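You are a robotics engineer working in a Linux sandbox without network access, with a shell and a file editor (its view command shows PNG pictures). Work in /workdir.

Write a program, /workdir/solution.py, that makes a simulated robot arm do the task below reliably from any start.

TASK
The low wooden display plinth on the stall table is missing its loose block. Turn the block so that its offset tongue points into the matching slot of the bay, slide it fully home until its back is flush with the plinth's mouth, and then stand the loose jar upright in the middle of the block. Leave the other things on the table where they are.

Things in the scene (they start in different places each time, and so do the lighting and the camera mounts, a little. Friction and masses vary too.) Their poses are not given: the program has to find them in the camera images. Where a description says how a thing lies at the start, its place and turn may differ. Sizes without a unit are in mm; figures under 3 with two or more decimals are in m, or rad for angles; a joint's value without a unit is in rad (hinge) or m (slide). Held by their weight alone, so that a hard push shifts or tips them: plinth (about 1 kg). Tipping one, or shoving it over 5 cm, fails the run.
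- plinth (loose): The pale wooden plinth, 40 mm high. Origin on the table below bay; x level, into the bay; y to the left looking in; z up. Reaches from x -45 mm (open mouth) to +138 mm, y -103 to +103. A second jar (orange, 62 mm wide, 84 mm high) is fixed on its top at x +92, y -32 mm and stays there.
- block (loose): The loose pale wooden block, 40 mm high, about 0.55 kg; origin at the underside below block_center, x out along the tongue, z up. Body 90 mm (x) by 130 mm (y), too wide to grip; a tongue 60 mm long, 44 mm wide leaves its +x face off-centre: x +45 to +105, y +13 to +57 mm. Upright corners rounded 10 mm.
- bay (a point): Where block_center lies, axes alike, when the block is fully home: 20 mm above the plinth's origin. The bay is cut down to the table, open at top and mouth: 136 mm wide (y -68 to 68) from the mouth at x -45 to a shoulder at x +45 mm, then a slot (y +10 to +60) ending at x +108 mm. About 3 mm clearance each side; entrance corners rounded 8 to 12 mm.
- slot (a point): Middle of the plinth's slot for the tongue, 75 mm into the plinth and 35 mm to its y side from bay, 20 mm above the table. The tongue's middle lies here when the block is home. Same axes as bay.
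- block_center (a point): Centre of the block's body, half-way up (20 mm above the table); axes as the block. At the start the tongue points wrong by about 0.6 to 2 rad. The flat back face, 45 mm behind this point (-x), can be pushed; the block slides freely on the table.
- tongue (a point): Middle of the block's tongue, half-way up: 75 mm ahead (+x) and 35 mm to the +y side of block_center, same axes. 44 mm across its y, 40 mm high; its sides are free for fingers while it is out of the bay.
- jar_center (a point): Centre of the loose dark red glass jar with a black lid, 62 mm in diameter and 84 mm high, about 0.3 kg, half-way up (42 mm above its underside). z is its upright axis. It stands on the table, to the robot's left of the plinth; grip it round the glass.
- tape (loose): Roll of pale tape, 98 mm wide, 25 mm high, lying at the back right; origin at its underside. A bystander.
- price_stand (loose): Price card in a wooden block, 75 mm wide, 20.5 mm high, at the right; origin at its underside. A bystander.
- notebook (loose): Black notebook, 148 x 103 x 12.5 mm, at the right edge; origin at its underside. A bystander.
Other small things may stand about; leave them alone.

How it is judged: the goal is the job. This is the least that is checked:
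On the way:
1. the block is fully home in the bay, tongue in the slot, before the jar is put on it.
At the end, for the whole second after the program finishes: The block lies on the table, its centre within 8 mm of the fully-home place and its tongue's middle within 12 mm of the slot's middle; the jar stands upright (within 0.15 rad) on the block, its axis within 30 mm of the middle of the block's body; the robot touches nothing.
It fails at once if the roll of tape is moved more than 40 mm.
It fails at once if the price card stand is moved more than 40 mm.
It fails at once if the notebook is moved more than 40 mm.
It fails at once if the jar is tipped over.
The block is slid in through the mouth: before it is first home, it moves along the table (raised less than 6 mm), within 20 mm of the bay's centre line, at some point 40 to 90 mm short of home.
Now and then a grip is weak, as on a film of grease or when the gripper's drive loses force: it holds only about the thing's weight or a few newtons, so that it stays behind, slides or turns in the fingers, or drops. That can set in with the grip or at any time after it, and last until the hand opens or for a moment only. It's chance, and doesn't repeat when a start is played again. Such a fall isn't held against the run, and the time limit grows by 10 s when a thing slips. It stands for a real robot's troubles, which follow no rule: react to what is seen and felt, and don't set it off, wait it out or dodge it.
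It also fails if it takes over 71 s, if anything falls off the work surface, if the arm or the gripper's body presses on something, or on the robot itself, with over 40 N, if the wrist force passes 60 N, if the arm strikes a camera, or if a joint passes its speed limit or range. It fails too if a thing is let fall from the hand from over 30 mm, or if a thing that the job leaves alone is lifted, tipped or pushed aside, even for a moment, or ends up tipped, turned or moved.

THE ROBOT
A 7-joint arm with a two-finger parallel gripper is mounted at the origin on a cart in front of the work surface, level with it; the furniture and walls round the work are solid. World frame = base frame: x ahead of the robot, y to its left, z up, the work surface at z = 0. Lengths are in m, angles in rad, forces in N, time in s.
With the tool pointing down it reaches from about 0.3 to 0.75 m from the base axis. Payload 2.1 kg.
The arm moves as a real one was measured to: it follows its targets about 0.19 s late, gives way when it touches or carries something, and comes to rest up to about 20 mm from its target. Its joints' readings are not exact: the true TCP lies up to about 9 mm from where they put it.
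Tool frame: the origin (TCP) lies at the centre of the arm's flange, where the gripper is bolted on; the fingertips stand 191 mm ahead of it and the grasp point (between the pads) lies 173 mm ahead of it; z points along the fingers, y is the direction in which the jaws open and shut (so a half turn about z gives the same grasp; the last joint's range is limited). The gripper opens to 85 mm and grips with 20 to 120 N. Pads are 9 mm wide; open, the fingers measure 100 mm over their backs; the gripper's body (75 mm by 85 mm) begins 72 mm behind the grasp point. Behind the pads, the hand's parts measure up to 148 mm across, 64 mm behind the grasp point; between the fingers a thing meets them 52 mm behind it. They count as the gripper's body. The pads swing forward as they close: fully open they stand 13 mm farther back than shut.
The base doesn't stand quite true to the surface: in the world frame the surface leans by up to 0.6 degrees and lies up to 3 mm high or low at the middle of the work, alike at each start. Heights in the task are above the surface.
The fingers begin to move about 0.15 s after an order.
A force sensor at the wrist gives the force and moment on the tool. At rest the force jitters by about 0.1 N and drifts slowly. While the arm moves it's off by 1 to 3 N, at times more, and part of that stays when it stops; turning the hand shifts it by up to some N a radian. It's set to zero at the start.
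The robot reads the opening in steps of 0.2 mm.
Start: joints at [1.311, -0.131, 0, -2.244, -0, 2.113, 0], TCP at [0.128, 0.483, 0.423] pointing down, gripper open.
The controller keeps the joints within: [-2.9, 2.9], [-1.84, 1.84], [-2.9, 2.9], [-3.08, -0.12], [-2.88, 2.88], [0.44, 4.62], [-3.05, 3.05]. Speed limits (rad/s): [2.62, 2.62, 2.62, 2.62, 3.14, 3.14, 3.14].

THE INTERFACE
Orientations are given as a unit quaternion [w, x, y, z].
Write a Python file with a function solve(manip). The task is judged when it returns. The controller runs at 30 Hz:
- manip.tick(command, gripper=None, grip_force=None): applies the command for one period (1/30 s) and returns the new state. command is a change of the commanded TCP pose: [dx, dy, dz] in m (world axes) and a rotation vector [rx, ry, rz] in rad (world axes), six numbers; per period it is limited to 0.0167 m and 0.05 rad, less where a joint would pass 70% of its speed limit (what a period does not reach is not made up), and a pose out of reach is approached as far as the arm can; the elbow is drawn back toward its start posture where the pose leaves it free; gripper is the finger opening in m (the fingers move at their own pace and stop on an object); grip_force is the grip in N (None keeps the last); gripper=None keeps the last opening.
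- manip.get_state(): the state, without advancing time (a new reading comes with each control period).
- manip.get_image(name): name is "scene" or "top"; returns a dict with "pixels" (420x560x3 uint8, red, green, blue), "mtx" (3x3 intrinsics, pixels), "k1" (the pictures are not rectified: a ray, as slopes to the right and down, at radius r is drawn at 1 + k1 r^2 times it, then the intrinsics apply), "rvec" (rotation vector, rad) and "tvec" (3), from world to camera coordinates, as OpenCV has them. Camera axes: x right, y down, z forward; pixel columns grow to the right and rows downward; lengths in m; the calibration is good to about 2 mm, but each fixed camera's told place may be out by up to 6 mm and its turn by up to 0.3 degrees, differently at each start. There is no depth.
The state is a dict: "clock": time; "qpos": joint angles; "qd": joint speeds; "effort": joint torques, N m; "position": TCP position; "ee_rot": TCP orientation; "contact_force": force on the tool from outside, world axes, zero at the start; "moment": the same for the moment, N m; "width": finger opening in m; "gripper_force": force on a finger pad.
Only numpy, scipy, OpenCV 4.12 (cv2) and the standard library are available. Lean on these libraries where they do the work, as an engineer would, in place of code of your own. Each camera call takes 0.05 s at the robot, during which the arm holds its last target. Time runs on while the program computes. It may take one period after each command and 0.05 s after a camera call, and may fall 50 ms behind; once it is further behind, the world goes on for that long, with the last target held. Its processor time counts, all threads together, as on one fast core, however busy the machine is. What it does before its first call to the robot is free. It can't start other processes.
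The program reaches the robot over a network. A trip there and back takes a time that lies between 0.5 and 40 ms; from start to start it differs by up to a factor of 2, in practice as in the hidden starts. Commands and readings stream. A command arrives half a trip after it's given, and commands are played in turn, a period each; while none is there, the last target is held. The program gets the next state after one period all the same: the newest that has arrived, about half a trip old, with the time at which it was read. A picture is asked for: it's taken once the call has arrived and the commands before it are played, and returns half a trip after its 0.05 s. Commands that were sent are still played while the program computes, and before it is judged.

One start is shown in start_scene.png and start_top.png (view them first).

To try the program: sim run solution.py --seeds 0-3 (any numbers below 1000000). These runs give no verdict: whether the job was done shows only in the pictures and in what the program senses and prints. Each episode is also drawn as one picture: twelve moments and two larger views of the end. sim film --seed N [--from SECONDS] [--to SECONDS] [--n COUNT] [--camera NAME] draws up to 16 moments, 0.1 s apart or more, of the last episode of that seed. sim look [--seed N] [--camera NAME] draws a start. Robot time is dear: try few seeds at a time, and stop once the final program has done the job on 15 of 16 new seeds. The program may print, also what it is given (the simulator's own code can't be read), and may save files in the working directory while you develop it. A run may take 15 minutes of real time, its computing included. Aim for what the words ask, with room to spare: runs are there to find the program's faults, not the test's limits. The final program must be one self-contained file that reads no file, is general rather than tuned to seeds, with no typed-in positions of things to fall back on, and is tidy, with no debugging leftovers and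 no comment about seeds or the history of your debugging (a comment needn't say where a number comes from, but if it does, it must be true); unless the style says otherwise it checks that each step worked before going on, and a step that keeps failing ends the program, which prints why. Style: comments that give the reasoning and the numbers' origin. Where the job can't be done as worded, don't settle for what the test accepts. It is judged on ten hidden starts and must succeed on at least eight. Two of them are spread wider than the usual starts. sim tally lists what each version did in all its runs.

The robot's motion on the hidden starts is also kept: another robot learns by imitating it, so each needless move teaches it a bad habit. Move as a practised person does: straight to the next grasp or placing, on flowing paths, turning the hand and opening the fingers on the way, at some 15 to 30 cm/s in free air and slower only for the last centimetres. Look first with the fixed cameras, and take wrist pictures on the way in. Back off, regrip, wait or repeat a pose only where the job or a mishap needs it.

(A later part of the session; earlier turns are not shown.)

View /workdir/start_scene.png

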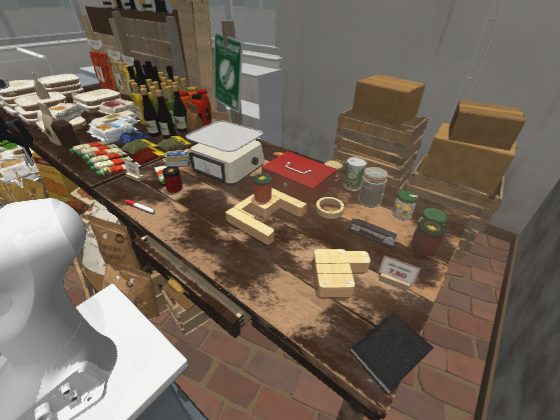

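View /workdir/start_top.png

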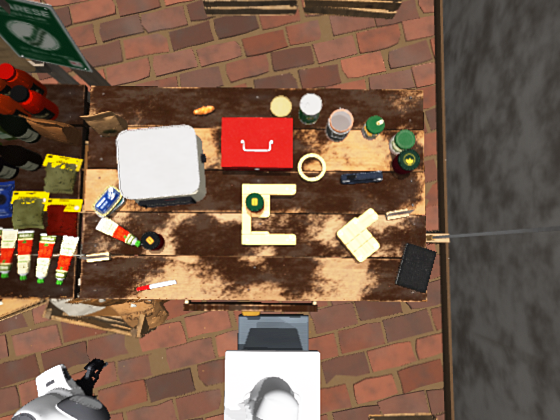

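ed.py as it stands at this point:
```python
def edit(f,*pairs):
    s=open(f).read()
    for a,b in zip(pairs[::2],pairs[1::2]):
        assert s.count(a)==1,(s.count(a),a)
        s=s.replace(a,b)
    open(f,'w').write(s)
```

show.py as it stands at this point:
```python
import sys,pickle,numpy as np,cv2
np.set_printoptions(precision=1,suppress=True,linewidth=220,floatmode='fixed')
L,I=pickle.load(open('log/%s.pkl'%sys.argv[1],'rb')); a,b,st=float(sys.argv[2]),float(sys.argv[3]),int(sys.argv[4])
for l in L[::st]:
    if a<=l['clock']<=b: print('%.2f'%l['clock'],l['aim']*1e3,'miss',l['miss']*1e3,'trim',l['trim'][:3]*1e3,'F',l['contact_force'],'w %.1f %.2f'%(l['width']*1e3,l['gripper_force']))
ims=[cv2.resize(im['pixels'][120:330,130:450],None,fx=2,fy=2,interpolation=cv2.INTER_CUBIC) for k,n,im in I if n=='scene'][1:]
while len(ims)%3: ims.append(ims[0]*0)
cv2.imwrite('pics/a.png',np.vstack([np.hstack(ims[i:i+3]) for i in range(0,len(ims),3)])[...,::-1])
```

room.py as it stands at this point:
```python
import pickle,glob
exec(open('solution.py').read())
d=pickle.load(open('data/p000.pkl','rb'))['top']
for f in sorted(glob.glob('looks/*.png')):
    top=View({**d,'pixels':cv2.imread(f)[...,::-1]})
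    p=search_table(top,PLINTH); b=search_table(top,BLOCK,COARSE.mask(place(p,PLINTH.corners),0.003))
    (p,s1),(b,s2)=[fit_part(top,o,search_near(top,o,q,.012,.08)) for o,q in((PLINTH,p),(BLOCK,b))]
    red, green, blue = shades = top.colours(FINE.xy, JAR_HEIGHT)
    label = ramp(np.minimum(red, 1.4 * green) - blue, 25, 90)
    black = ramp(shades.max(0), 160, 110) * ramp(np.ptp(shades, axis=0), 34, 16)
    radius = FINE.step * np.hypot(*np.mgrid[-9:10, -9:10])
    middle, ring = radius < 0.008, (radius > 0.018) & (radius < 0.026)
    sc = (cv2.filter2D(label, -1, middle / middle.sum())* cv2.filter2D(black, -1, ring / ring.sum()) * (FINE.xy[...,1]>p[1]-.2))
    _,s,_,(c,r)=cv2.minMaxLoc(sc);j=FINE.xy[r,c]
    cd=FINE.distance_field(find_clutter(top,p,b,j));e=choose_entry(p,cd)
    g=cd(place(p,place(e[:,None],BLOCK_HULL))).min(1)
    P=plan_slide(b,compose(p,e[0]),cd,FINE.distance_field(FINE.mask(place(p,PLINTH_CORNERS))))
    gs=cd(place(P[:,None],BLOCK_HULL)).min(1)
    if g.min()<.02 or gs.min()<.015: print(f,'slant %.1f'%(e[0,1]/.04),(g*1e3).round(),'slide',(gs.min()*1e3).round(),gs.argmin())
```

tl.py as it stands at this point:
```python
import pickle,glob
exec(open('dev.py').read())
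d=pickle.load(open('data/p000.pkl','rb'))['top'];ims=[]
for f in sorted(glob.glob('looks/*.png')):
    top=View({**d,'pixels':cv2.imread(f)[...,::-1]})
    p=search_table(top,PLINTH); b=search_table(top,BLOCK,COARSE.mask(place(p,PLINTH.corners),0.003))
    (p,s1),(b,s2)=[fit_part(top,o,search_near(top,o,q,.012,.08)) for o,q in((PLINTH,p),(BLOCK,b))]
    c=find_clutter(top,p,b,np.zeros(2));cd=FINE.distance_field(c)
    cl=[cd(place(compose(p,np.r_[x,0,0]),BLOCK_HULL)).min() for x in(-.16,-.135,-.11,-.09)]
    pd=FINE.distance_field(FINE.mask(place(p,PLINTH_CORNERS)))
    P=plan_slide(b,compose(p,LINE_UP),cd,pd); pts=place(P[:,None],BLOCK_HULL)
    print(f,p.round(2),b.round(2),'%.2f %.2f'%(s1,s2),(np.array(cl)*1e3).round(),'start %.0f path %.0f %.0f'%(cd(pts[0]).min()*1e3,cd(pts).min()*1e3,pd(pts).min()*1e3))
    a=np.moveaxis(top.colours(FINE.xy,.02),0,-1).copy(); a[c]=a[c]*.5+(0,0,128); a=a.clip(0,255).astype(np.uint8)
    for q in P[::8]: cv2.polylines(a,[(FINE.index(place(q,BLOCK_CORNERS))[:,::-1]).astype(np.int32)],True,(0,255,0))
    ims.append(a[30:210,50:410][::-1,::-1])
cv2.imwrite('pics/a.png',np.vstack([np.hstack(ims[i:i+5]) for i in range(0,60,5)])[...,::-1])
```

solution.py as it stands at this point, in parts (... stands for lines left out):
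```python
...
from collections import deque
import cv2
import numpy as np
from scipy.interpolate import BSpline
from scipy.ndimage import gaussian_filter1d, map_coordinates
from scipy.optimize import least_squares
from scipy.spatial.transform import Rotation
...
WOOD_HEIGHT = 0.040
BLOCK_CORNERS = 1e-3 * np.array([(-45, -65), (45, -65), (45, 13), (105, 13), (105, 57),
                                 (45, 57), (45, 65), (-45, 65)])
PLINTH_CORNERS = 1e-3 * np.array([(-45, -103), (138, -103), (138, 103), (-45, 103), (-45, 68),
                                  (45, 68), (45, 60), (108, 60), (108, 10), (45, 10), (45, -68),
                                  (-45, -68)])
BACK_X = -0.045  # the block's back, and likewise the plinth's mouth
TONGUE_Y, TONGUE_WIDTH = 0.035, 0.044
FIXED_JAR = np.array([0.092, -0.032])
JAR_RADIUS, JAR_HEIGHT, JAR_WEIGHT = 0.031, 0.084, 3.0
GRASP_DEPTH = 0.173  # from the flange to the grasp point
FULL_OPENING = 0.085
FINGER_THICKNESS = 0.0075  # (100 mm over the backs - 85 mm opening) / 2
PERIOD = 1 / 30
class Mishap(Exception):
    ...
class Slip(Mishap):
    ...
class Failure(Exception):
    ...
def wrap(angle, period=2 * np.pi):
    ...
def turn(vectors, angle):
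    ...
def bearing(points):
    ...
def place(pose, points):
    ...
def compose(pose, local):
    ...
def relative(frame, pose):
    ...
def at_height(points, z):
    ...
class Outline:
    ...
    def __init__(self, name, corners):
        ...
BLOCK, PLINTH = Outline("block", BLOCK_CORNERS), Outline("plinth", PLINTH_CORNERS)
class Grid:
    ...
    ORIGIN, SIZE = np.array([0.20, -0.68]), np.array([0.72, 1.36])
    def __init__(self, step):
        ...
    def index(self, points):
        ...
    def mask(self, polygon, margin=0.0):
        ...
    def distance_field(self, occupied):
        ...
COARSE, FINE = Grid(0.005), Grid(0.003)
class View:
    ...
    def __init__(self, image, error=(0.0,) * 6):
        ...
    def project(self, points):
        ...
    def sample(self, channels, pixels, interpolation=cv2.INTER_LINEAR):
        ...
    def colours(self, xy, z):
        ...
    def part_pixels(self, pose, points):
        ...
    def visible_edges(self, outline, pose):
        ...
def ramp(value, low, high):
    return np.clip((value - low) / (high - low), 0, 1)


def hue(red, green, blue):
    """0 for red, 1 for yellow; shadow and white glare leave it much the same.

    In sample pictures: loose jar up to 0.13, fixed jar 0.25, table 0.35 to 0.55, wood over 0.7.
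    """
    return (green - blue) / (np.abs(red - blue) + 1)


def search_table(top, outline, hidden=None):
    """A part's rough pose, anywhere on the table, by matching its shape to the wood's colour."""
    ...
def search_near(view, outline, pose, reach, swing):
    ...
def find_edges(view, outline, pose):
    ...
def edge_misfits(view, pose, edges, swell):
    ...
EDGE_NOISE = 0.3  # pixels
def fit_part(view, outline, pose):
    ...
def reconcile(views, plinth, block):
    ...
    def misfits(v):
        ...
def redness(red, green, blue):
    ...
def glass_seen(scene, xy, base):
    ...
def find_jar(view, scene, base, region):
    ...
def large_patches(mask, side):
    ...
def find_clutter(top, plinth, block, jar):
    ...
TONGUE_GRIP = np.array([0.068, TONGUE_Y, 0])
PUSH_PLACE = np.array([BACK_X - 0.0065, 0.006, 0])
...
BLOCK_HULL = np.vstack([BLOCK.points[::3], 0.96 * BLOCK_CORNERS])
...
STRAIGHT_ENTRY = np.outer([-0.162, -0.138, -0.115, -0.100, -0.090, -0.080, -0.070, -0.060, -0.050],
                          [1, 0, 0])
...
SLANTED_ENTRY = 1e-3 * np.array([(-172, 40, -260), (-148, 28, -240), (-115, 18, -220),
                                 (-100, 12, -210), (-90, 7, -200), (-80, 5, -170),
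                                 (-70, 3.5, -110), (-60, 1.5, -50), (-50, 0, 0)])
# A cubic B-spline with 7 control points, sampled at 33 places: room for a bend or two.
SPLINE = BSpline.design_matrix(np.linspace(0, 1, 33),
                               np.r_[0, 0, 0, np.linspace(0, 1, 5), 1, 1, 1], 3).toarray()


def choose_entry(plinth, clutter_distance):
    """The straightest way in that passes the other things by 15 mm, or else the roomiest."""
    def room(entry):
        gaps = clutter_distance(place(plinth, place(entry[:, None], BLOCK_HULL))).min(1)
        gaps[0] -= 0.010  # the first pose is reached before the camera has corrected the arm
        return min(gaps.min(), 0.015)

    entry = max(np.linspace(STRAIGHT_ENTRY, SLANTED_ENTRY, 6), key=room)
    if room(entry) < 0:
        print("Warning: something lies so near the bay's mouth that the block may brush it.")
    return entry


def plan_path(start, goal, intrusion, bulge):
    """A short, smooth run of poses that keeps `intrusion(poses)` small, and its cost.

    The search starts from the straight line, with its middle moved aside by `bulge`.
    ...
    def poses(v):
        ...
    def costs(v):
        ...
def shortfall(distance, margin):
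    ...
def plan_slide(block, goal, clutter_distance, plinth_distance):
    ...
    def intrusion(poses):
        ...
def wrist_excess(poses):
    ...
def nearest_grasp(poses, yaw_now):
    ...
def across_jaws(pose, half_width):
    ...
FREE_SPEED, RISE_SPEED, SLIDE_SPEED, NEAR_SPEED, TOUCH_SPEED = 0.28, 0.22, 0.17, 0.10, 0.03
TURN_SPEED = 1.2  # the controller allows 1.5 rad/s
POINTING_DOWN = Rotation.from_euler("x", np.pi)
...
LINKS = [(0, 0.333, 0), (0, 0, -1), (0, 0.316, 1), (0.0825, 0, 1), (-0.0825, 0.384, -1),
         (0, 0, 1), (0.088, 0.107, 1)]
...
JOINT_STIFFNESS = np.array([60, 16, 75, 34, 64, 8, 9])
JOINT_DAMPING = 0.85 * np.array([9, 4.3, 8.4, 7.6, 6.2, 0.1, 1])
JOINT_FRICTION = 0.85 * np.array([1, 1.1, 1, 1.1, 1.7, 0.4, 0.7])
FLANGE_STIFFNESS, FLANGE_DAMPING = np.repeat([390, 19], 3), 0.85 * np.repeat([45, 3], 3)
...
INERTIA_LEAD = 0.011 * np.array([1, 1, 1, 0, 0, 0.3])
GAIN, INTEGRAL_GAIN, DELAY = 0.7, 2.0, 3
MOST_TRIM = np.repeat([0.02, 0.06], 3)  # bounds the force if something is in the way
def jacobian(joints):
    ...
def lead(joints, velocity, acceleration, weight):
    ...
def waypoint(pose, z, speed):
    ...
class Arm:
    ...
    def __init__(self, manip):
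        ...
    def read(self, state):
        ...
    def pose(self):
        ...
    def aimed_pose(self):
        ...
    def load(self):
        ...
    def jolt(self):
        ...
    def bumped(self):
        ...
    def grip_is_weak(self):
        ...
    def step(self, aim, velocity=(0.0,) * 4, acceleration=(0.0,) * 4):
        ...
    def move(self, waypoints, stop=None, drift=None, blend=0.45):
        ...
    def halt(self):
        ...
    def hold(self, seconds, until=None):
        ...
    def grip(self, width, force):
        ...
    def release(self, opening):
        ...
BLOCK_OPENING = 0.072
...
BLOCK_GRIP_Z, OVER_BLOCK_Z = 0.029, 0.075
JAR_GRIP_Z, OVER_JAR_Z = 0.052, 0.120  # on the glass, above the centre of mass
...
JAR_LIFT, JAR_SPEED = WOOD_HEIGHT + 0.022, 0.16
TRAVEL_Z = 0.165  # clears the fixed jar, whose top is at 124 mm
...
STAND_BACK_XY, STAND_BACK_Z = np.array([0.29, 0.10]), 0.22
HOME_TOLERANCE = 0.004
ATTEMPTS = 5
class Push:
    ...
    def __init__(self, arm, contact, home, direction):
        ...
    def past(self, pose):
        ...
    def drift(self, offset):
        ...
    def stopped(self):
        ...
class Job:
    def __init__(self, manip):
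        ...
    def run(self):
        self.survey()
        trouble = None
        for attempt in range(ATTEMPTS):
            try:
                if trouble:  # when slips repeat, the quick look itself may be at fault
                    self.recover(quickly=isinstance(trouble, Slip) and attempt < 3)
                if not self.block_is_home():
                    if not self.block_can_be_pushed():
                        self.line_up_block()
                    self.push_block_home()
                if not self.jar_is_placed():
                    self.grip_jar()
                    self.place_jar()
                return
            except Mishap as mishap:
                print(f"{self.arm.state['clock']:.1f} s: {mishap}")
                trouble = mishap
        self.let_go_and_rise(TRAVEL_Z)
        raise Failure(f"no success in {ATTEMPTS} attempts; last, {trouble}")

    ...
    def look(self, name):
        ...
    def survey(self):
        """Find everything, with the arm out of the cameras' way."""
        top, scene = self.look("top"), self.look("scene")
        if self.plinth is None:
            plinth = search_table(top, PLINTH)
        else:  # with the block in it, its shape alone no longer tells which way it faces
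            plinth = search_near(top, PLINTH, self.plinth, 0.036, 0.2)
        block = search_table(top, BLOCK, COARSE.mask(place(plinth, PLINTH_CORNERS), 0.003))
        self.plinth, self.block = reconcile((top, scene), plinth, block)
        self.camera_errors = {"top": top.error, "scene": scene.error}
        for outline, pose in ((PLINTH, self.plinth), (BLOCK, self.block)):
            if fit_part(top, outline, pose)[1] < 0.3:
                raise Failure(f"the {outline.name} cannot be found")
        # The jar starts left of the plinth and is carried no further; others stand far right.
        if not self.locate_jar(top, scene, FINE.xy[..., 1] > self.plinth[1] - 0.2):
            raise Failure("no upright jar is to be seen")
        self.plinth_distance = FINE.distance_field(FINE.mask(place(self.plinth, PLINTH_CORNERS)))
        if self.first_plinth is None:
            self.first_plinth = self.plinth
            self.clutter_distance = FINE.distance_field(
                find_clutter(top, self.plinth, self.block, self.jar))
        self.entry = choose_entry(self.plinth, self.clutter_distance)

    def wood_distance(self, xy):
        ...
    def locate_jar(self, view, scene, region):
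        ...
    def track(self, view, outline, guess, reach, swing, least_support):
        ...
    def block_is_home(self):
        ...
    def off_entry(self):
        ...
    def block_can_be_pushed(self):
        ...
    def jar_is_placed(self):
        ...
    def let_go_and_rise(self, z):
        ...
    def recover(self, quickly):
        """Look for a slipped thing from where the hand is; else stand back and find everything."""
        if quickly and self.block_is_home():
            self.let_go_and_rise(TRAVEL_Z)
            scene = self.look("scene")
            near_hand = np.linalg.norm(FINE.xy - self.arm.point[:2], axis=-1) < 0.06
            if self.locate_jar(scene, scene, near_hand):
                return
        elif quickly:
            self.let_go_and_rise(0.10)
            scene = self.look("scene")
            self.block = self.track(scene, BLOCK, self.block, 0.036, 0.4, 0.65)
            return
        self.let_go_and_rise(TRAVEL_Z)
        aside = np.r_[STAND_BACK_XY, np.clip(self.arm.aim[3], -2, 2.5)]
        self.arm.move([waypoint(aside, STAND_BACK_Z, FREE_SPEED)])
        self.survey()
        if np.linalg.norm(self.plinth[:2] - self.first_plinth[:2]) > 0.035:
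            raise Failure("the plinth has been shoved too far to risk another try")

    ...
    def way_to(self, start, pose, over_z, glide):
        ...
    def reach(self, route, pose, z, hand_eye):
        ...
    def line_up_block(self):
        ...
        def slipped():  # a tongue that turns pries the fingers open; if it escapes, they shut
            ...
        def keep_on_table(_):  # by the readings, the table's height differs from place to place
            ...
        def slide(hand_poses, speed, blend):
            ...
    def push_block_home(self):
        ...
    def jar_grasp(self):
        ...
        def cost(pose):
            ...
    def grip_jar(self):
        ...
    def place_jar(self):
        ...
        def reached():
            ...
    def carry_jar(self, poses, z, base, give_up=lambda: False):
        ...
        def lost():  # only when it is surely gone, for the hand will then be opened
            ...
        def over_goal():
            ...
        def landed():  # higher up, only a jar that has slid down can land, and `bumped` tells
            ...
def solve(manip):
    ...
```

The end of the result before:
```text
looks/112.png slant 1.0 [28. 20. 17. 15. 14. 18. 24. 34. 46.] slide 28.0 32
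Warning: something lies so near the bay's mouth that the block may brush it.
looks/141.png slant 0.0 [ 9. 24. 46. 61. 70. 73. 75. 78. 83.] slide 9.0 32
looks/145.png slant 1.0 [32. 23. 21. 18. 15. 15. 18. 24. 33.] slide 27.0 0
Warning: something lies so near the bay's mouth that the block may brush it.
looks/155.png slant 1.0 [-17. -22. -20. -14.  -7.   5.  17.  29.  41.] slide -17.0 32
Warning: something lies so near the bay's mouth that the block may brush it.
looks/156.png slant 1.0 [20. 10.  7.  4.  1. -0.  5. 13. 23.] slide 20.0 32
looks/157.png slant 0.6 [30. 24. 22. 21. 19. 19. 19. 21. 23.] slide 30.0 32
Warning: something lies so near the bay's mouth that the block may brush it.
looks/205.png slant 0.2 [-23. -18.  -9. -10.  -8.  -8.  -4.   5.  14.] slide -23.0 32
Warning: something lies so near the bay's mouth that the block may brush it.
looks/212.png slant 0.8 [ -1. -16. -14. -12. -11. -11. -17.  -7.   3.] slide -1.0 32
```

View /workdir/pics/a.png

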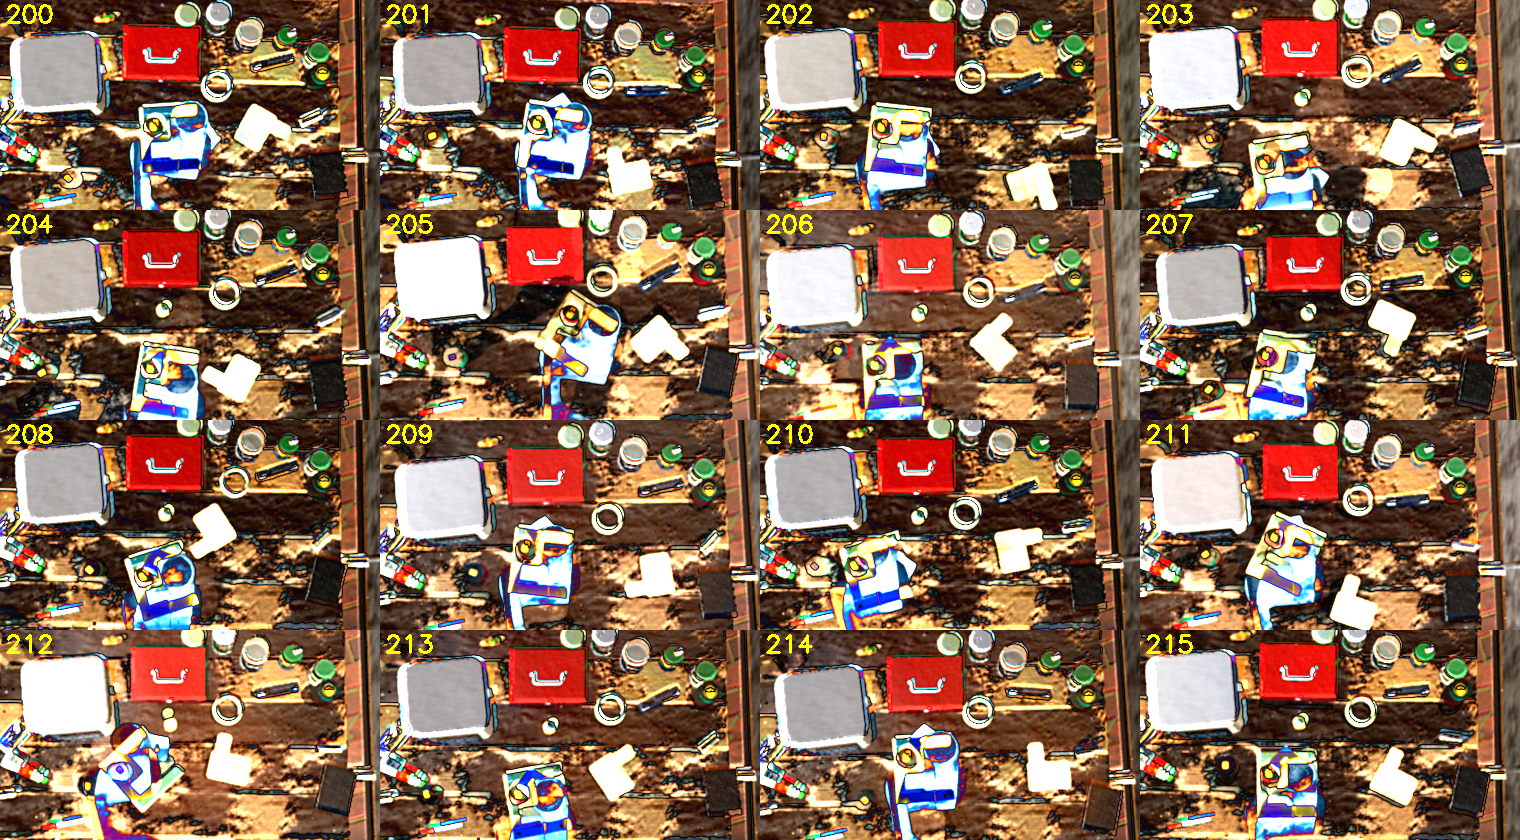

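```bash
cd /workdir && sed -e "s/for f in sorted(glob.glob('looks\/\*.png')):/ims=[]\nfor f in ['looks\/%d.png'%s for s in (205,141,212,155)]:/" room.py > room2.py && cat >> room2.py <<'E'
    c=find_clutter(top,p,b,j);a0=np.moveaxis(top.colours(FINE.xy,.02),0,-1).clip(0,255).astype(np.uint8).copy();a=a0.copy();a[c]=a[c]*.5+(0,0,128)
    for q in e[[0,4]]: cv2.polylines(a,[FINE.index(place(p,place(q,BLOCK_CORNERS)))[:,::-1].astype(np.int32)],True,(0,255,0))
    ims.append(cv2.resize(np.hstack([x[30:210,50:410][::-1,::-1] for x in (a0,a)]),None,fx=2,fy=2))
cv2.imwrite('pics/a.png',np.vstack(ims)[...,::-1])
E
python3 room2.py
```

View /workdir/pics/a.png

```text
Warning: something lies so near the bay's mouth that the block may brush it.
looks/205.png slant 0.2 [-23. -18.  -9. -10.  -8.  -8.  -4.   5.  14.] slide -23.0 32
Warning: something lies so near the bay's mouth that the block may brush it.
looks/141.png slant 0.0 [ 9. 24. 46. 61. 70. 73. 75. 78. 83.] slide 9.0 32
Warning: something lies so near the bay's mouth that the block may brush it.
looks/212.png slant 0.8 [ -1. -16. -14. -12. -11. -11. -17.  -7.   3.] slide -1.0 32
Warning: something lies so near the bay's mouth that the block may brush it.
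looks/155.png slant 1.0 [-17. -22. -20. -14.  -7.   5.  17.  29.  41.] slide -17.0 32
```

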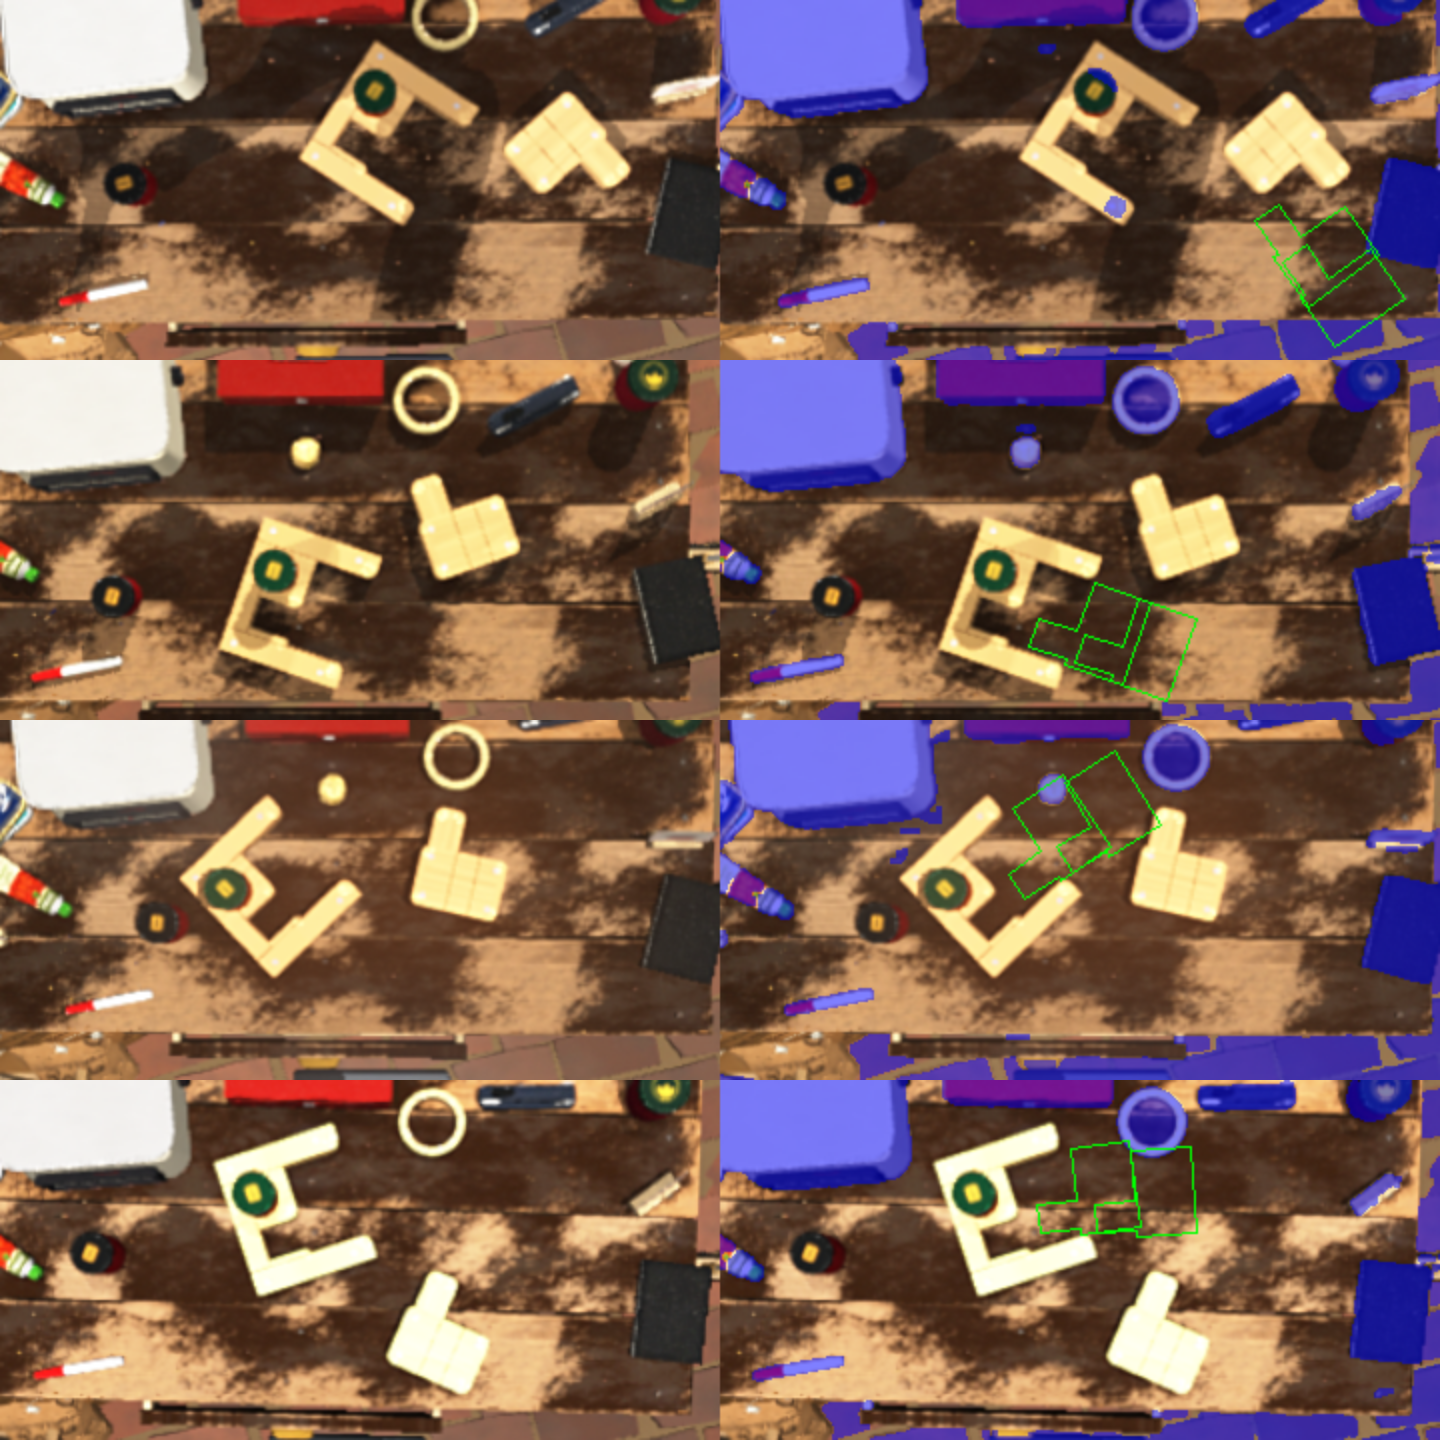

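```bash
cd /workdir && cat > marg.py <<'E'
import pickle,glob,time
exec(open('solution.py').read())
d=pickle.load(open('data/p000.pkl','rb'))['top'];ims=[]
def scores(wood,outline,k=0.7):
    half = int(np.linalg.norm(outline.corners, axis=1).max() / COARSE.step) + 4
    wood = np.pad(wood.astype(np.float32), half);R=[]
    for yaw in np.linspace(-np.pi, np.pi, 60, endpoint=False):
        corners = turn(outline.corners, yaw)[:, ::-1] / COARSE.step + half
        shape = cv2.fillPoly(np.zeros((2 * half + 1,) * 2, np.float32),[np.round(16 * corners).astype(np.int32)], 1, shift=4)
        rim = cv2.dilate(shape, np.ones((5, 5), np.uint8)) - shape
        s = cv2.matchTemplate(wood, shape / shape.sum() - k * rim / rim.sum(), cv2.TM_CCORR)
        _, score, _, (c, r) = cv2.minMaxLoc(s);R.append((score,*COARSE.xy[r,c],yaw))
    R=np.array(sorted(R,reverse=True));far=(np.linalg.norm(R[:,1:3]-R[0,1:3],axis=1)>.03)|(abs(wrap(R[:,3]-R[0,3]))>.3)
    return R[0],R[far][0]
out=[]
for f in sorted(glob.glob('looks/*.png')):
    top=View({**d,'pixels':cv2.imread(f)[...,::-1]})
    red, green, blue = top.colours(COARSE.xy, WOOD_HEIGHT)
    wood = ramp(hue(red, green, blue), 0.52, 0.66) * ramp(green, 70, 120) * ramp(red - blue, 10, 25)
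    a,b=scores(wood,PLINTH);w=wood.copy();w[COARSE.mask(place(a[1:],PLINTH.corners),0.003)]=0;c,e=scores(w,BLOCK)
    sup=[fit_part(top,o,search_near(top,o,q[1:],.012,.08))[1] for o,q in((PLINTH,a),(PLINTH,b),(BLOCK,c),(BLOCK,e))]
    out.append((a[0]-b[0],f,a[0],b[0],c[0],e[0],*sup,wood,hue(red,green,blue),top))
out.sort(key=lambda o:o[0])
for o in out[:10]: print(o[1],np.round(o[2:10],2))
print('block');
for o in sorted(out,key=lambda o:o[4]-o[5])[:6]: print(o[1],np.round(o[2:10],2))
print(np.round([[o[k] for k in range(6,10)] for o in out],2).T[[0,2]].min(1),np.round([[o[k] for k in range(6,10)] for o in out],2).T[[1,3]].max(1))
ims=[np.hstack([np.moveaxis(o[12].colours(COARSE.xy,.04),0,-1)[::-1,::-1,::-1],*[np.dstack([x[::-1,::-1]*255]*3) for x in o[10:12]]]) for o in out[:5]]
cv2.imwrite('pics/a.png',cv2.resize(np.vstack(ims).clip(0,255).astype(np.uint8),None,fx=1.8,fy=1.8))
E
python3 marg.py
```

View /workdir/pics/a.png

```text
looks/205.png [0.46 0.46 0.42 0.41 0.31 0.96 0.45 0.15]
looks/203.png [0.55 0.48 0.88 0.69 0.98 0.26 1.   0.67]
looks/106.png [0.43 0.3  0.36 0.31 0.95 0.48 1.   1.  ]
looks/148.png [0.62 0.46 0.85 0.66 0.76 0.27 1.   0.65]
looks/151.png [0.61 0.45 0.89 0.68 0.96 0.33 0.99 0.62]
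looks/146.png [0.67 0.49 0.87 0.7  0.74 0.28 0.97 0.95]
looks/111.png [0.66 0.48 0.91 0.71 0.99 0.29 0.86 0.52]
looks/154.png [0.64 0.45 0.84 0.67 0.99 0.3  0.98 0.62]
looks/112.png [0.67 0.47 0.88 0.68 0.93 0.3  1.   1.  ]
looks/140.png [0.65 0.46 0.86 0.67 0.99 0.27 1.   0.64]
block
looks/205.png [0.46 0.46 0.42 0.41 0.31 0.96 0.45 0.15]
looks/106.png [0.43 0.3  0.36 0.31 0.95 0.48 1.   1.  ]
looks/155.png [0.65 0.41 0.63 0.52 1.   0.17 1.   0.65]
looks/201.png [0.75 0.45 0.81 0.66 0.7  0.41 0.99 0.66]
looks/150.png [0.74 0.46 0.83 0.67 1.   0.31 1.   0.65]
looks/114.png [0.81 0.45 0.87 0.71 1.   0.41 1.   0.59]
[0.31 0.45] [0.96 1.  ]
```

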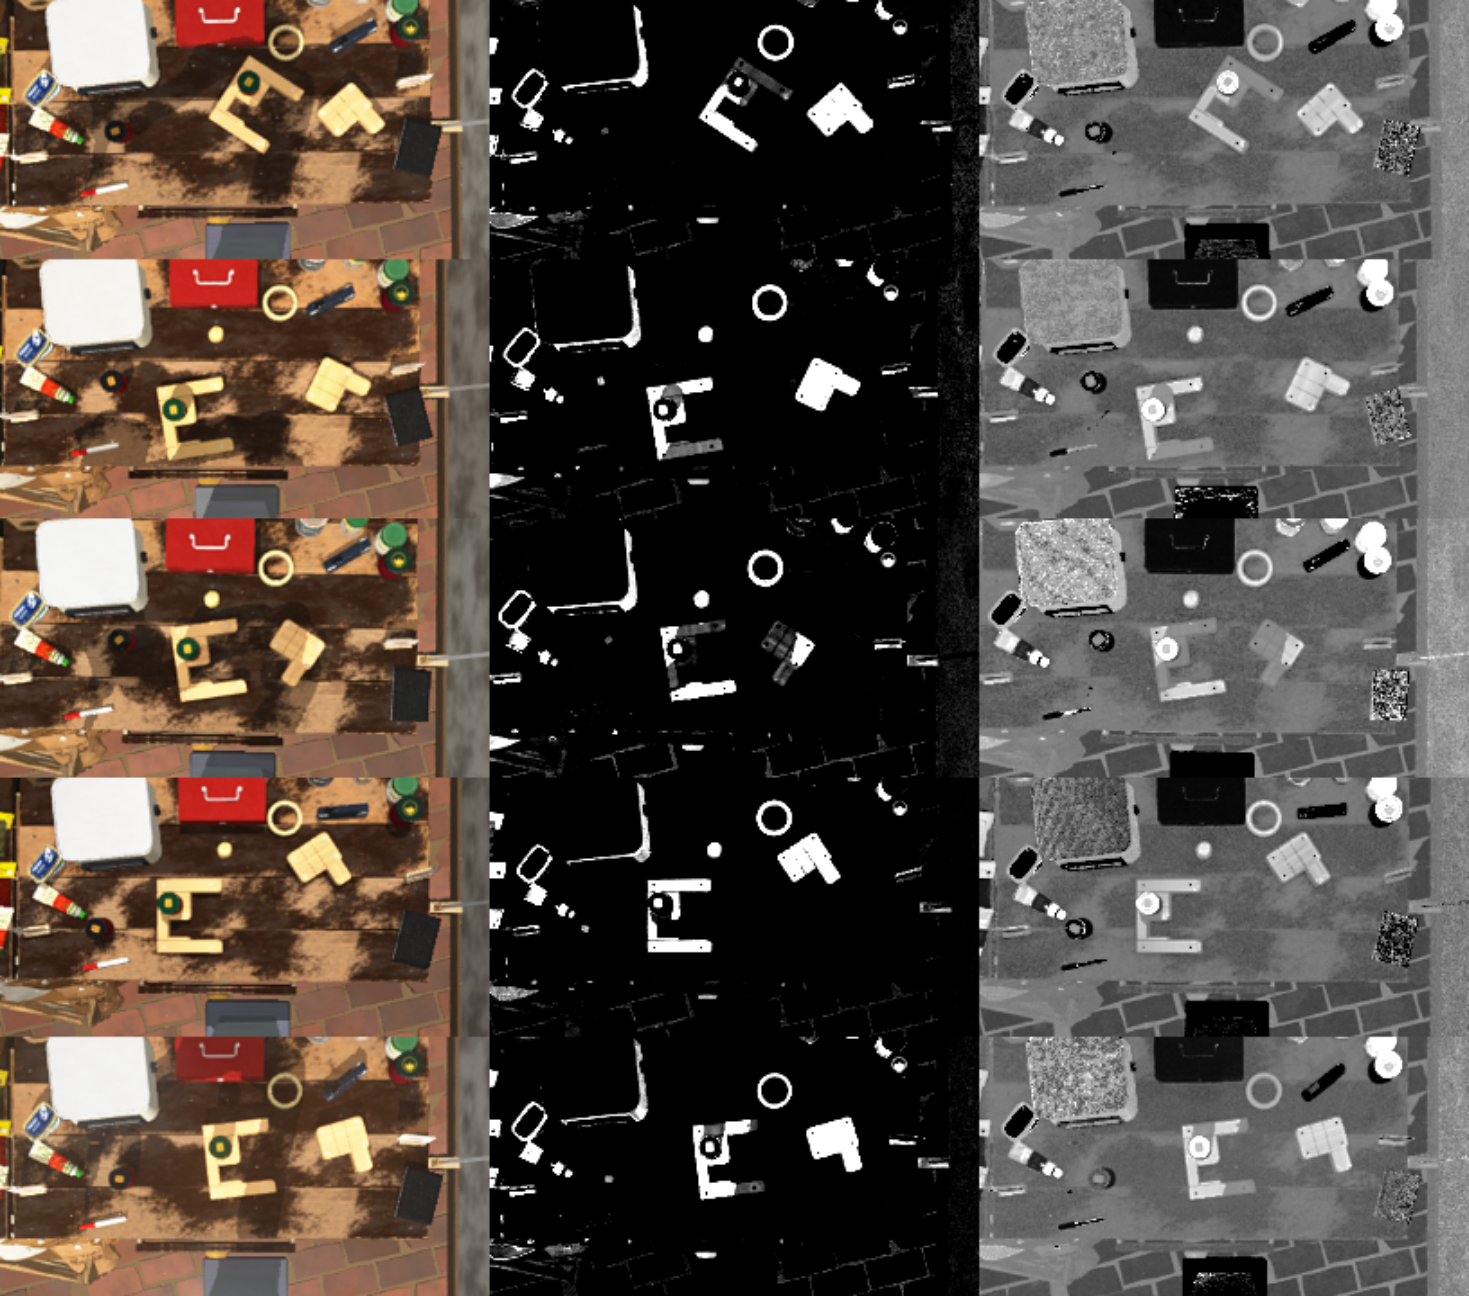

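```bash
cd /workdir && cat > marg2.py <<'E'
import pickle,glob,time,sys
exec(open('solution.py').read())
d=pickle.load(open('data/p000.pkl','rb'))['top']
def scores(wood,outline,k):
    half = int(np.linalg.norm(outline.corners, axis=1).max() / COARSE.step) + 4
    wood = np.pad(wood.astype(np.float32), half,mode='edge');R=[]
    for yaw in np.linspace(-np.pi, np.pi, 60, endpoint=False):
        corners = turn(outline.corners, yaw)[:, ::-1] / COARSE.step + half
        shape = cv2.fillPoly(np.zeros((2 * half + 1,) * 2, np.float32),[np.round(16 * corners).astype(np.int32)], 1, shift=4)
        rim = cv2.dilate(shape, np.ones((5, 5), np.uint8)) - shape
        if k<0: shape=shape-cv2.erode(shape,np.ones((7,7),np.uint8))
        s = cv2.matchTemplate(wood, shape / shape.sum() - abs(k) * rim / rim.sum(), cv2.TM_CCORR)
        _, score, _, (c, r) = cv2.minMaxLoc(s);R.append((score,*COARSE.xy[r,c],yaw))
    return np.array(sorted(R,reverse=True))
def maps(top):
    red, green, blue = top.colours(COARSE.xy, WOOD_HEIGHT)
    old=ramp(hue(red, green, blue), 0.52, 0.66) * ramp(green, 70, 120) * ramp(red - blue, 10, 25)
    pal=2*green-red-.3*blue
    gate=ramp(red-blue,10,25)
    soft=ramp(hue(red,green,blue),.42,.6)*ramp(green,60,120)*gate
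    lp=ramp(np.log(pal.clip(1)),np.log(25),np.log(130))*gate
    return dict(old=(old,.7),soft=(soft,.7),soft1=(soft,1),softb=(soft,-1),lp=(lp,1),lpb=(lp,-1),oldb=(old,-1))
import os
if os.path.exists('truth.pkl'): TR=pickle.load(open('truth.pkl','rb'))
else:
    TR={}
    for f in sorted(glob.glob('looks/*.png')):
        top=View({**d,'pixels':cv2.imread(f)[...,::-1]});w=maps(top)['soft'][0]
        p,s=max((fit_part(top,PLINTH,search_near(top,PLINTH,q[1:],.012,.08)) for q in scores(w,PLINTH,1)[:5]),key=lambda x:x[1])
        w[COARSE.mask(place(p,PLINTH.corners),0.003)]=0
        b,s2=max((fit_part(top,BLOCK,search_near(top,BLOCK,q[1:],.012,.08)) for q in scores(w,BLOCK,1)[:5]),key=lambda x:x[1]);TR[f]=p,b
        if min(s,s2)<.8: print(f,s,s2)
    pickle.dump(TR,open('truth.pkl','wb'))
res={}
if __name__=='__main__':
  for f,(p,b) in TR.items():
    top=View({**d,'pixels':cv2.imread(f)[...,::-1]})
    for n,(w,k) in maps(top).items():
        o=[]
        for ol,t in ((PLINTH,p),(BLOCK,b)):
            if ol is BLOCK: w=w.copy();w[COARSE.mask(place(p,PLINTH.corners),0.003)]=0
            R=scores(w,ol,k);near=(np.linalg.norm(R[:,1:3]-t[:2],axis=1)<.03)&(abs(wrap(R[:,3]-t[2]))<.3)
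            o.append(R[near][0,0]/R[~near][0,0] if near.any() else 0)
        res.setdefault(n,[]).append(o)
  for n,r in res.items(): r=np.sort(r,0);print(n,r[:5,0].round(2),np.median(r[:,0]).round(2),r[:5,1].round(2),np.median(r[:,1]).round(2))
E
python3 marg2.py
```

```text
looks/101.png 0.7942857142857143 0.967032967032967
looks/135.png 0.7142857142857143 0.967032967032967
looks/143.png 0.7885714285714286 0.989010989010989
looks/146.png 0.7485714285714286 0.967032967032967
looks/148.png 0.76 1.0
looks/155.png 1.0 0.3516483516483517
looks/201.png 0.7542857142857143 0.989010989010989
looks/208.png 0.7714285714285715 1.0
old [0.99 1.14 1.34 1.35 1.37] 1.57 [0.   1.16 1.23 1.23 1.24] 1.29
soft [1.33 1.33 1.44 1.45 1.45] 1.61 [0.97 1.11 1.15 1.16 1.17] 1.27
soft1 [1.39 1.51 1.52 1.55 1.57] 1.78 [1.   1.12 1.17 1.17 1.18] 1.31
softb [1.72 1.75 1.77 1.77 1.77] 1.93 [0.95 1.19 1.27 1.27 1.3 ] 1.5
lp [1.32 1.4  1.46 1.49 1.51] 1.7 [0.96 0.97 1.04 1.04 1.06] 1.29
lpb [1.66 1.7  1.7  1.71 1.71] 1.89 [0.97 1.01 1.08 1.19 1.2 ] 1.47
oldb [1.36 1.48 1.56 1.65 1.66] 1.89 [0.   1.09 1.41 1.43 1.43] 1.52
```

```bash
cd /workdir && cat > marg3.py <<'E'
src=open('marg2.py').read().split("res={}")[0];exec(src)
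f='looks/155.png';top=View({**d,'pixels':cv2.imread(f)[...,::-1]});p=TR[f][0]
b=search_table(top,BLOCK,COARSE.mask(place(p,PLINTH.corners),0.003));TR[f]=p,fit_part(top,BLOCK,search_near(top,BLOCK,b,.012,.08))[0];pickle.dump(TR,open('truth.pkl','wb'))
print(np.stack(top.colours(b[None,None,:2],.04)).ravel())
res={}
for f,(p,b) in TR.items():
    top=View({**d,'pixels':cv2.imread(f)[...,::-1]});red, green, blue = top.colours(COARSE.xy, WOOD_HEIGHT)
    for lo,hi in ((.42,.6),(.45,.62),(.47,.65),(.45,.7),(.42,.75)):
        w=ramp(hue(red,green,blue),lo,hi)*ramp(green,70,120)*ramp(red-blue,10,25);o=[]
        for ol,t in ((PLINTH,p),(BLOCK,b)):
            if ol is BLOCK: w=w.copy();w[COARSE.mask(place(p,PLINTH.corners),0.003)]=0
            R=scores(w,ol,-1);near=(np.linalg.norm(R[:,1:3]-t[:2],axis=1)<.03)&(abs(wrap(R[:,3]-t[2]))<.3)
            o.append(R[near][0,0]/R[~near][0,0] if near.any() else 0)
        res.setdefault((lo,hi),[]).append(o)
F=np.array([f[6:9] for f in TR])
for n,r in res.items(): i=np.argsort(r,0);r=np.sort(r,0);print(n,r[:4,0].round(2),F[i[:3,0]],np.median(r[:,0]).round(2),r[:4,1].round(2),F[i[:3,1]],np.median(r[:,1]).round(2))
E
python3 marg3.py
```

```text
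[255.     255.     238.5625]
(0.42, 0.6) [1.71 1.75 1.77 1.77] ['140' '112' '138'] 1.93 [1.05 1.19 1.27 1.27] ['155' '201' '133'] 1.5
(0.45, 0.62) [1.69 1.73 1.73 1.76] ['112' '140' '106'] 1.93 [1.27 1.28 1.33 1.37] ['201' '155' '157'] 1.51
(0.47, 0.65) [1.62 1.64 1.73 1.73] ['106' '112' '131'] 1.91 [1.33 1.33 1.37 1.39] ['201' '155' '106'] 1.52
(0.45, 0.7) [1.63 1.63 1.65 1.7 ] ['106' '112' '205'] 1.9 [1.33 1.34 1.35 1.4 ] ['155' '106' '201'] 1.52
(0.42, 0.75) [1.61 1.63 1.64 1.68] ['205' '112' '106'] 1.88 [1.31 1.34 1.37 1.38] ['155' '106' '201'] 1.52
```

```bash
cd /workdir && cp solution.py v13.py && python3 - <<'E'
from ed import edit
edit('part_vision.py','''    In sample pictures: loose jar up to 0.13, fixed jar 0.25, table 0.35 to 0.55, wood over 0.7.
''','''    In sample pictures: loose jar up to 0.13, fixed jar 0.25, table 0.35 to 0.55, wood mostly
    over 0.7, but down to 0.55 in a warm shadow.
''','''0 for red, 1 for yellow; shadow and white glare leave it much the same.''','''0 for red, 1 for yellow, whatever the brightness and the white glare.''',
'''    wood = ramp(hue(red, green, blue), 0.52, 0.66) * ramp(green, 70, 120) * ramp(red - blue, 10, 25)
''','''    wood = ramp(hue(red, green, blue), 0.45, 0.66) * ramp(green, 70, 120) * ramp(red - blue, 10, 25)
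    wood = np.maximum(wood, ramp(green, 245, 252))  # in strong light it is clipped to white
''','''        rim = cv2.dilate(shape, np.ones((5, 5), np.uint8)) - shape
        scores = cv2.matchTemplate(wood, shape / shape.sum() - 0.7 * rim / rim.sum(), cv2.TM_CCORR)
''','''        # Only bands just inside and outside the outline count, since any solid patch of wood
        # would fill the middle of either shape.
        inner = shape - cv2.erode(shape, np.ones((7, 7), np.uint8))
        outer = cv2.dilate(shape, np.ones((5, 5), np.uint8)) - shape
        scores = cv2.matchTemplate(wood, inner / inner.sum() - outer / outer.sum(), cv2.TM_CCORR)
''')
E
cat part_vision.py part_rest.py > solution.py
cat > stress.py <<'E'
import pickle,numpy as np,cv2,sys,importlib,glob
from multiprocessing import Pool
import v13,solution
d=pickle.load(open('data/p000.pkl','rb'))['top'];TR=pickle.load(open('truth.pkl','rb'))
def var(im,k,seed):
    r=np.random.default_rng(seed);im=im.astype(float)
    if k=='bright': im*=1.25
    if k=='dark': im*=.7
    if k=='warm': im*=[1.04,.98,.92]
    if k=='cool': im*=[.95,1,1.08]
    if k=='shadow':
        m=cv2.GaussianBlur((cv2.GaussianBlur(r.normal(size=im.shape[:2]),(0,0),18)>0).astype(float),(0,0),1)[...,None];im*=1-m*(1-np.array([.78,.73,.7]))
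    return im.clip(0,255).astype(np.uint8)
def job(a):
    f,k=a;p,b=TR[f];o=[]
    for S in (v13,solution):
        top=S.View({**d,'pixels':var(cv2.imread(f)[...,::-1],k,int(f[6:9]))})
        P=S.search_table(top,S.PLINTH);B=S.search_table(top,S.BLOCK,S.COARSE.mask(S.place(P,S.PLINTH_CORNERS),.003))
        e=np.abs([S.relative(p,P),S.relative(b,B)]).max(0);o.append(e[:2].max()<.016 and e[2]<.1)
    return o
with Pool() as pool:
    for k in ('plain','bright','dark','warm','cool','shadow'):
        r=np.array(pool.map(job,[(f,k) for f in TR]));print(k,r.sum(0),len(r),[f[6:9] for f,x in zip(TR,r) if not x[1]])
E
python3 stress.py
```

```text
plain [75 76] 76 []
bright [61 75] 76 ['201']
dark [74 75] 76 ['155']
warm [73 76] 76 []
cool [72 76] 76 []
shadow [75 76] 76 []
```

```bash
cd /workdir && cat > fl.py <<'E'
import pickle
exec(open('solution.py').read())
d=pickle.load(open('data/p000.pkl','rb'))['top'];TR=pickle.load(open('truth.pkl','rb'));ims=[];left=np.zeros(FINE.shape)
for i,(f,(p,b)) in enumerate(TR.items()):
    top=View({**d,'pixels':cv2.imread(f)[...,::-1]})
    c=find_clutter(top,p,b,np.array([.5,.4]))
    _,lab=cv2.connectedComponents(cv2.dilate(c.astype(np.uint8),np.ones((7,7))))
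    t=c&~np.isin(lab,lab[0]);left+=t
    a=np.moveaxis(top.colours(FINE.xy,.02),0,-1).clip(0,255).astype(np.uint8).copy();a[c]=(0,0,200);a[t]=(0,255,0)
    if i%5==1: ims.append(a[::-1,::-1,::-1])
ims=ims[:14]+[np.dstack([(left**.5*40).clip(0,255).astype(np.uint8)[::-1,::-1]]*3)]
cv2.imwrite('pics/a.png',np.vstack([np.hstack(ims[i:i+3]) for i in range(0,15,3)]))
E
python3 fl.py
```

View /workdir/pics/a.png

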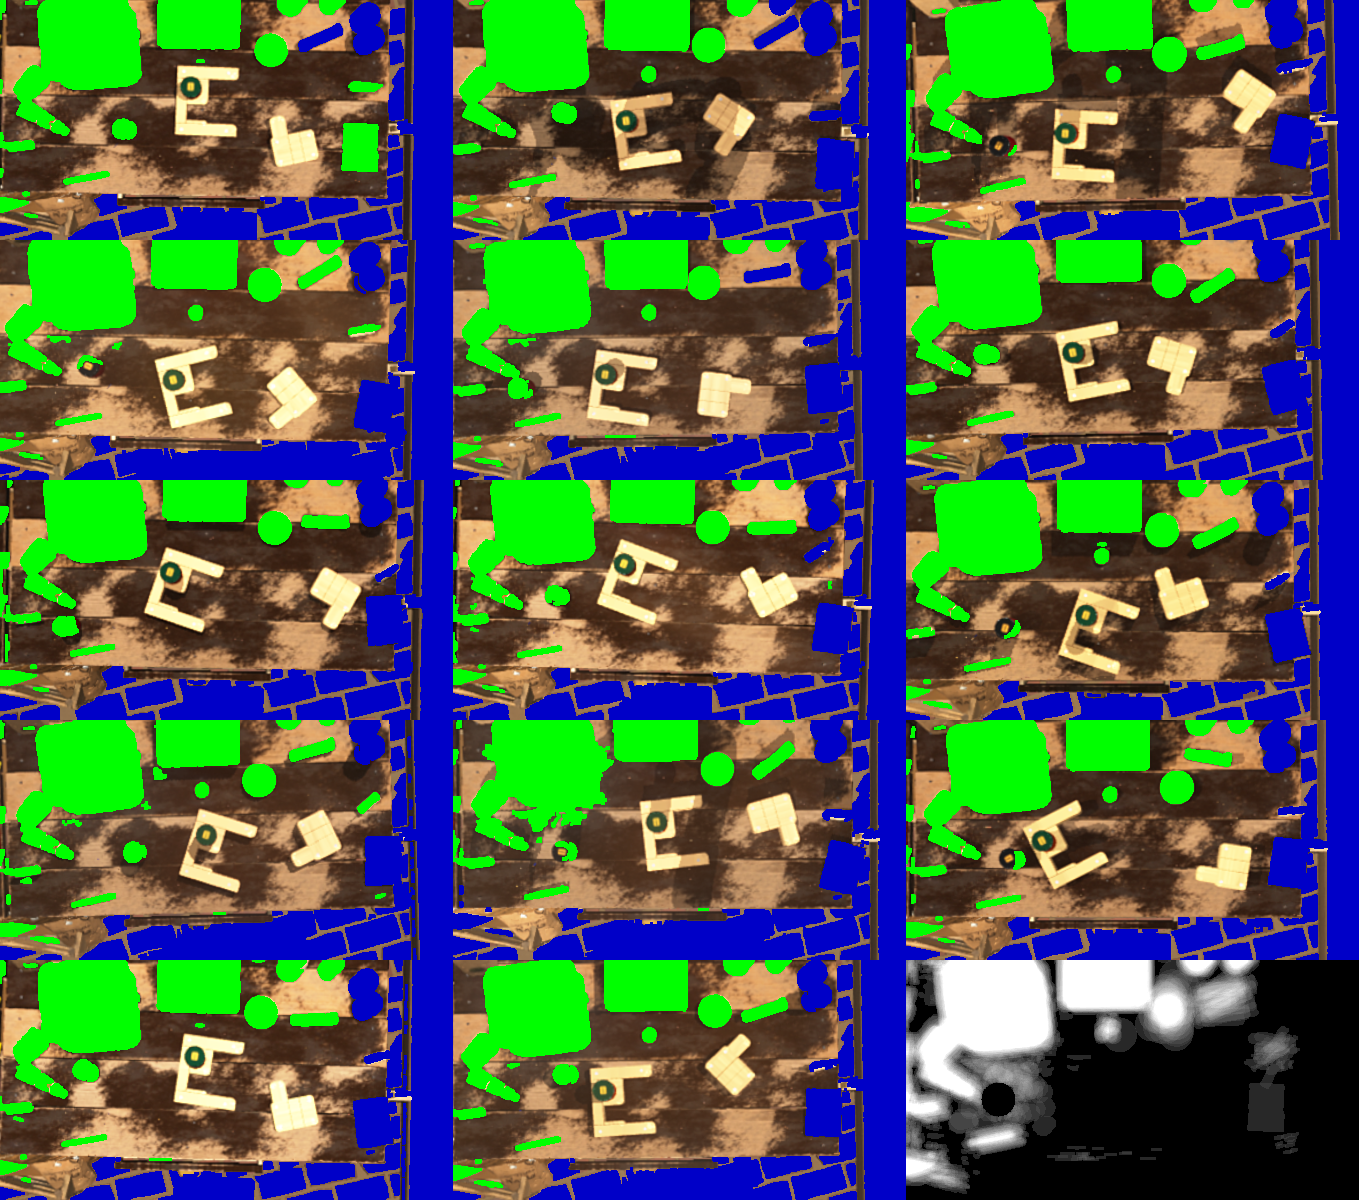

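```bash
cd /workdir && python3 - <<'E'
from ed import edit
edit('part_rest.py','''def choose_entry(plinth, clutter_distance):
''','''def entry_gaps(plinth, entry, distance):
    """The block's distance from other things at each pose of its way in."""
    return distance(place(plinth, place(entry[:, None], BLOCK_HULL))).min(1)


def choose_entry(plinth, clutter_distance):
''','''        gaps = clutter_distance(place(plinth, place(entry[:, None], BLOCK_HULL))).min(1)
''','''        gaps = entry_gaps(plinth, entry, clutter_distance)
''','''    entry = max(np.linspace(STRAIGHT_ENTRY, SLANTED_ENTRY, 6), key=room)
    if room(entry) < 0:
        print("Warning: something lies so near the bay's mouth that the block may brush it.")
    return entry
''','''    return max(np.linspace(STRAIGHT_ENTRY, SLANTED_ENTRY, 6), key=room)


def entry_is_blocked(plinth, entry, clutter):
    """True if the block would have to shove something out of its way."""
    # The floor counts as clutter too, but overhanging it a little does no harm.  It is the part
    # that, with its joints bridged, reaches the raster's near border.
    _, patches = cv2.connectedComponents(cv2.dilate(clutter.astype(np.uint8), np.ones((7, 7))))
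    things = clutter & ~np.isin(patches, patches[0])
    # An overlap of up to 8 mm, about two pixels, may be no more than blur or a glint.
    return entry_gaps(plinth, entry, FINE.distance_field(things)).min() < -0.008
''','''            self.clutter_distance = FINE.distance_field(
                find_clutter(top, self.plinth, self.block, self.jar))
''','''            self.clutter = find_clutter(top, self.plinth, self.block, self.jar)
            self.clutter_distance = FINE.distance_field(self.clutter)
''','''        self.survey()
        trouble = None
''','''        self.survey()
        if entry_is_blocked(self.plinth, self.entry, self.clutter):
            raise Failure("something lies before the bay's mouth, and the block would shove it")
        trouble = None
''')
E
cat part_vision.py part_rest.py > solution.py; awk 'length>100' solution.py
python3 - <<'E'
import pickle
exec(open('solution.py').read())
d=pickle.load(open('data/p000.pkl','rb'))['top'];TR=pickle.load(open('truth.pkl','rb'))
for f,(p,b) in TR.items():
    top=View({**d,'pixels':cv2.imread(f)[...,::-1]});c=find_clutter(top,p,b,np.array([.5,.4]))
    if entry_is_blocked(p,choose_entry(p,FINE.distance_field(c)),c): print('blocked',f)
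E
(cat part_vision.py part_rest.py wrap.py; echo 'entry_is_blocked=lambda *a:False') > dev.py; sim run dev.py --seeds 212
```

```text
blocked looks/155.png
blocked looks/212.png
seed 212: ran (23.87 s, 0.23 s of it while the program computed)
  peaks (forces smoothed over 0.04 s; joint_speed as a share of its limit): {'wrist_N': 9.7, 'joint_speed': 0.67}
  printed:
      survey [0.583 0.114 2.335] [-0.1622  0.1928 -2.5584] [0.494 0.308] 0.0 slant [-0.17   0.032 -0.208]
      grip first 72.0 side 0.0 final 42.0 F 71 Fz max 6 yaw 2.92
      8.90 B [-146.    20.4 -128. ] sup 0.99 he [0. 0. 0.]
      9.54 B [-139.2   16.8 -188.9] sup 0.91 he [0. 0. 0.]
      pushed [0.6, 0.6, 0.6, 0.7, 0.7, 0.7, 0.7, 0.8, 1.6, 1.7] he [ 5.5 -5.   0. ]
      15.75 P [  7.1  -0.6 -11.2] sup 0.84 he [ 5.5 -5.   0. ]
      15.75 B [-0.8 -1.4 -8.4] sup 0.73 he [ 5.5 -5.   0. ]
      grip first 72.9 side -2.7 final 57.7 F 65 Fz max 15 yaw -0.81
    19.6 s: the jar could not be carried on, and was set down
    Done: the block is home and the jar stands on it.
      end glass 0.70 t 20.7
      jar on block [  4. -12.]
    log 49401
seed 212 drawn, picture: /workdir/pics/film_59_212.png
1 run
```

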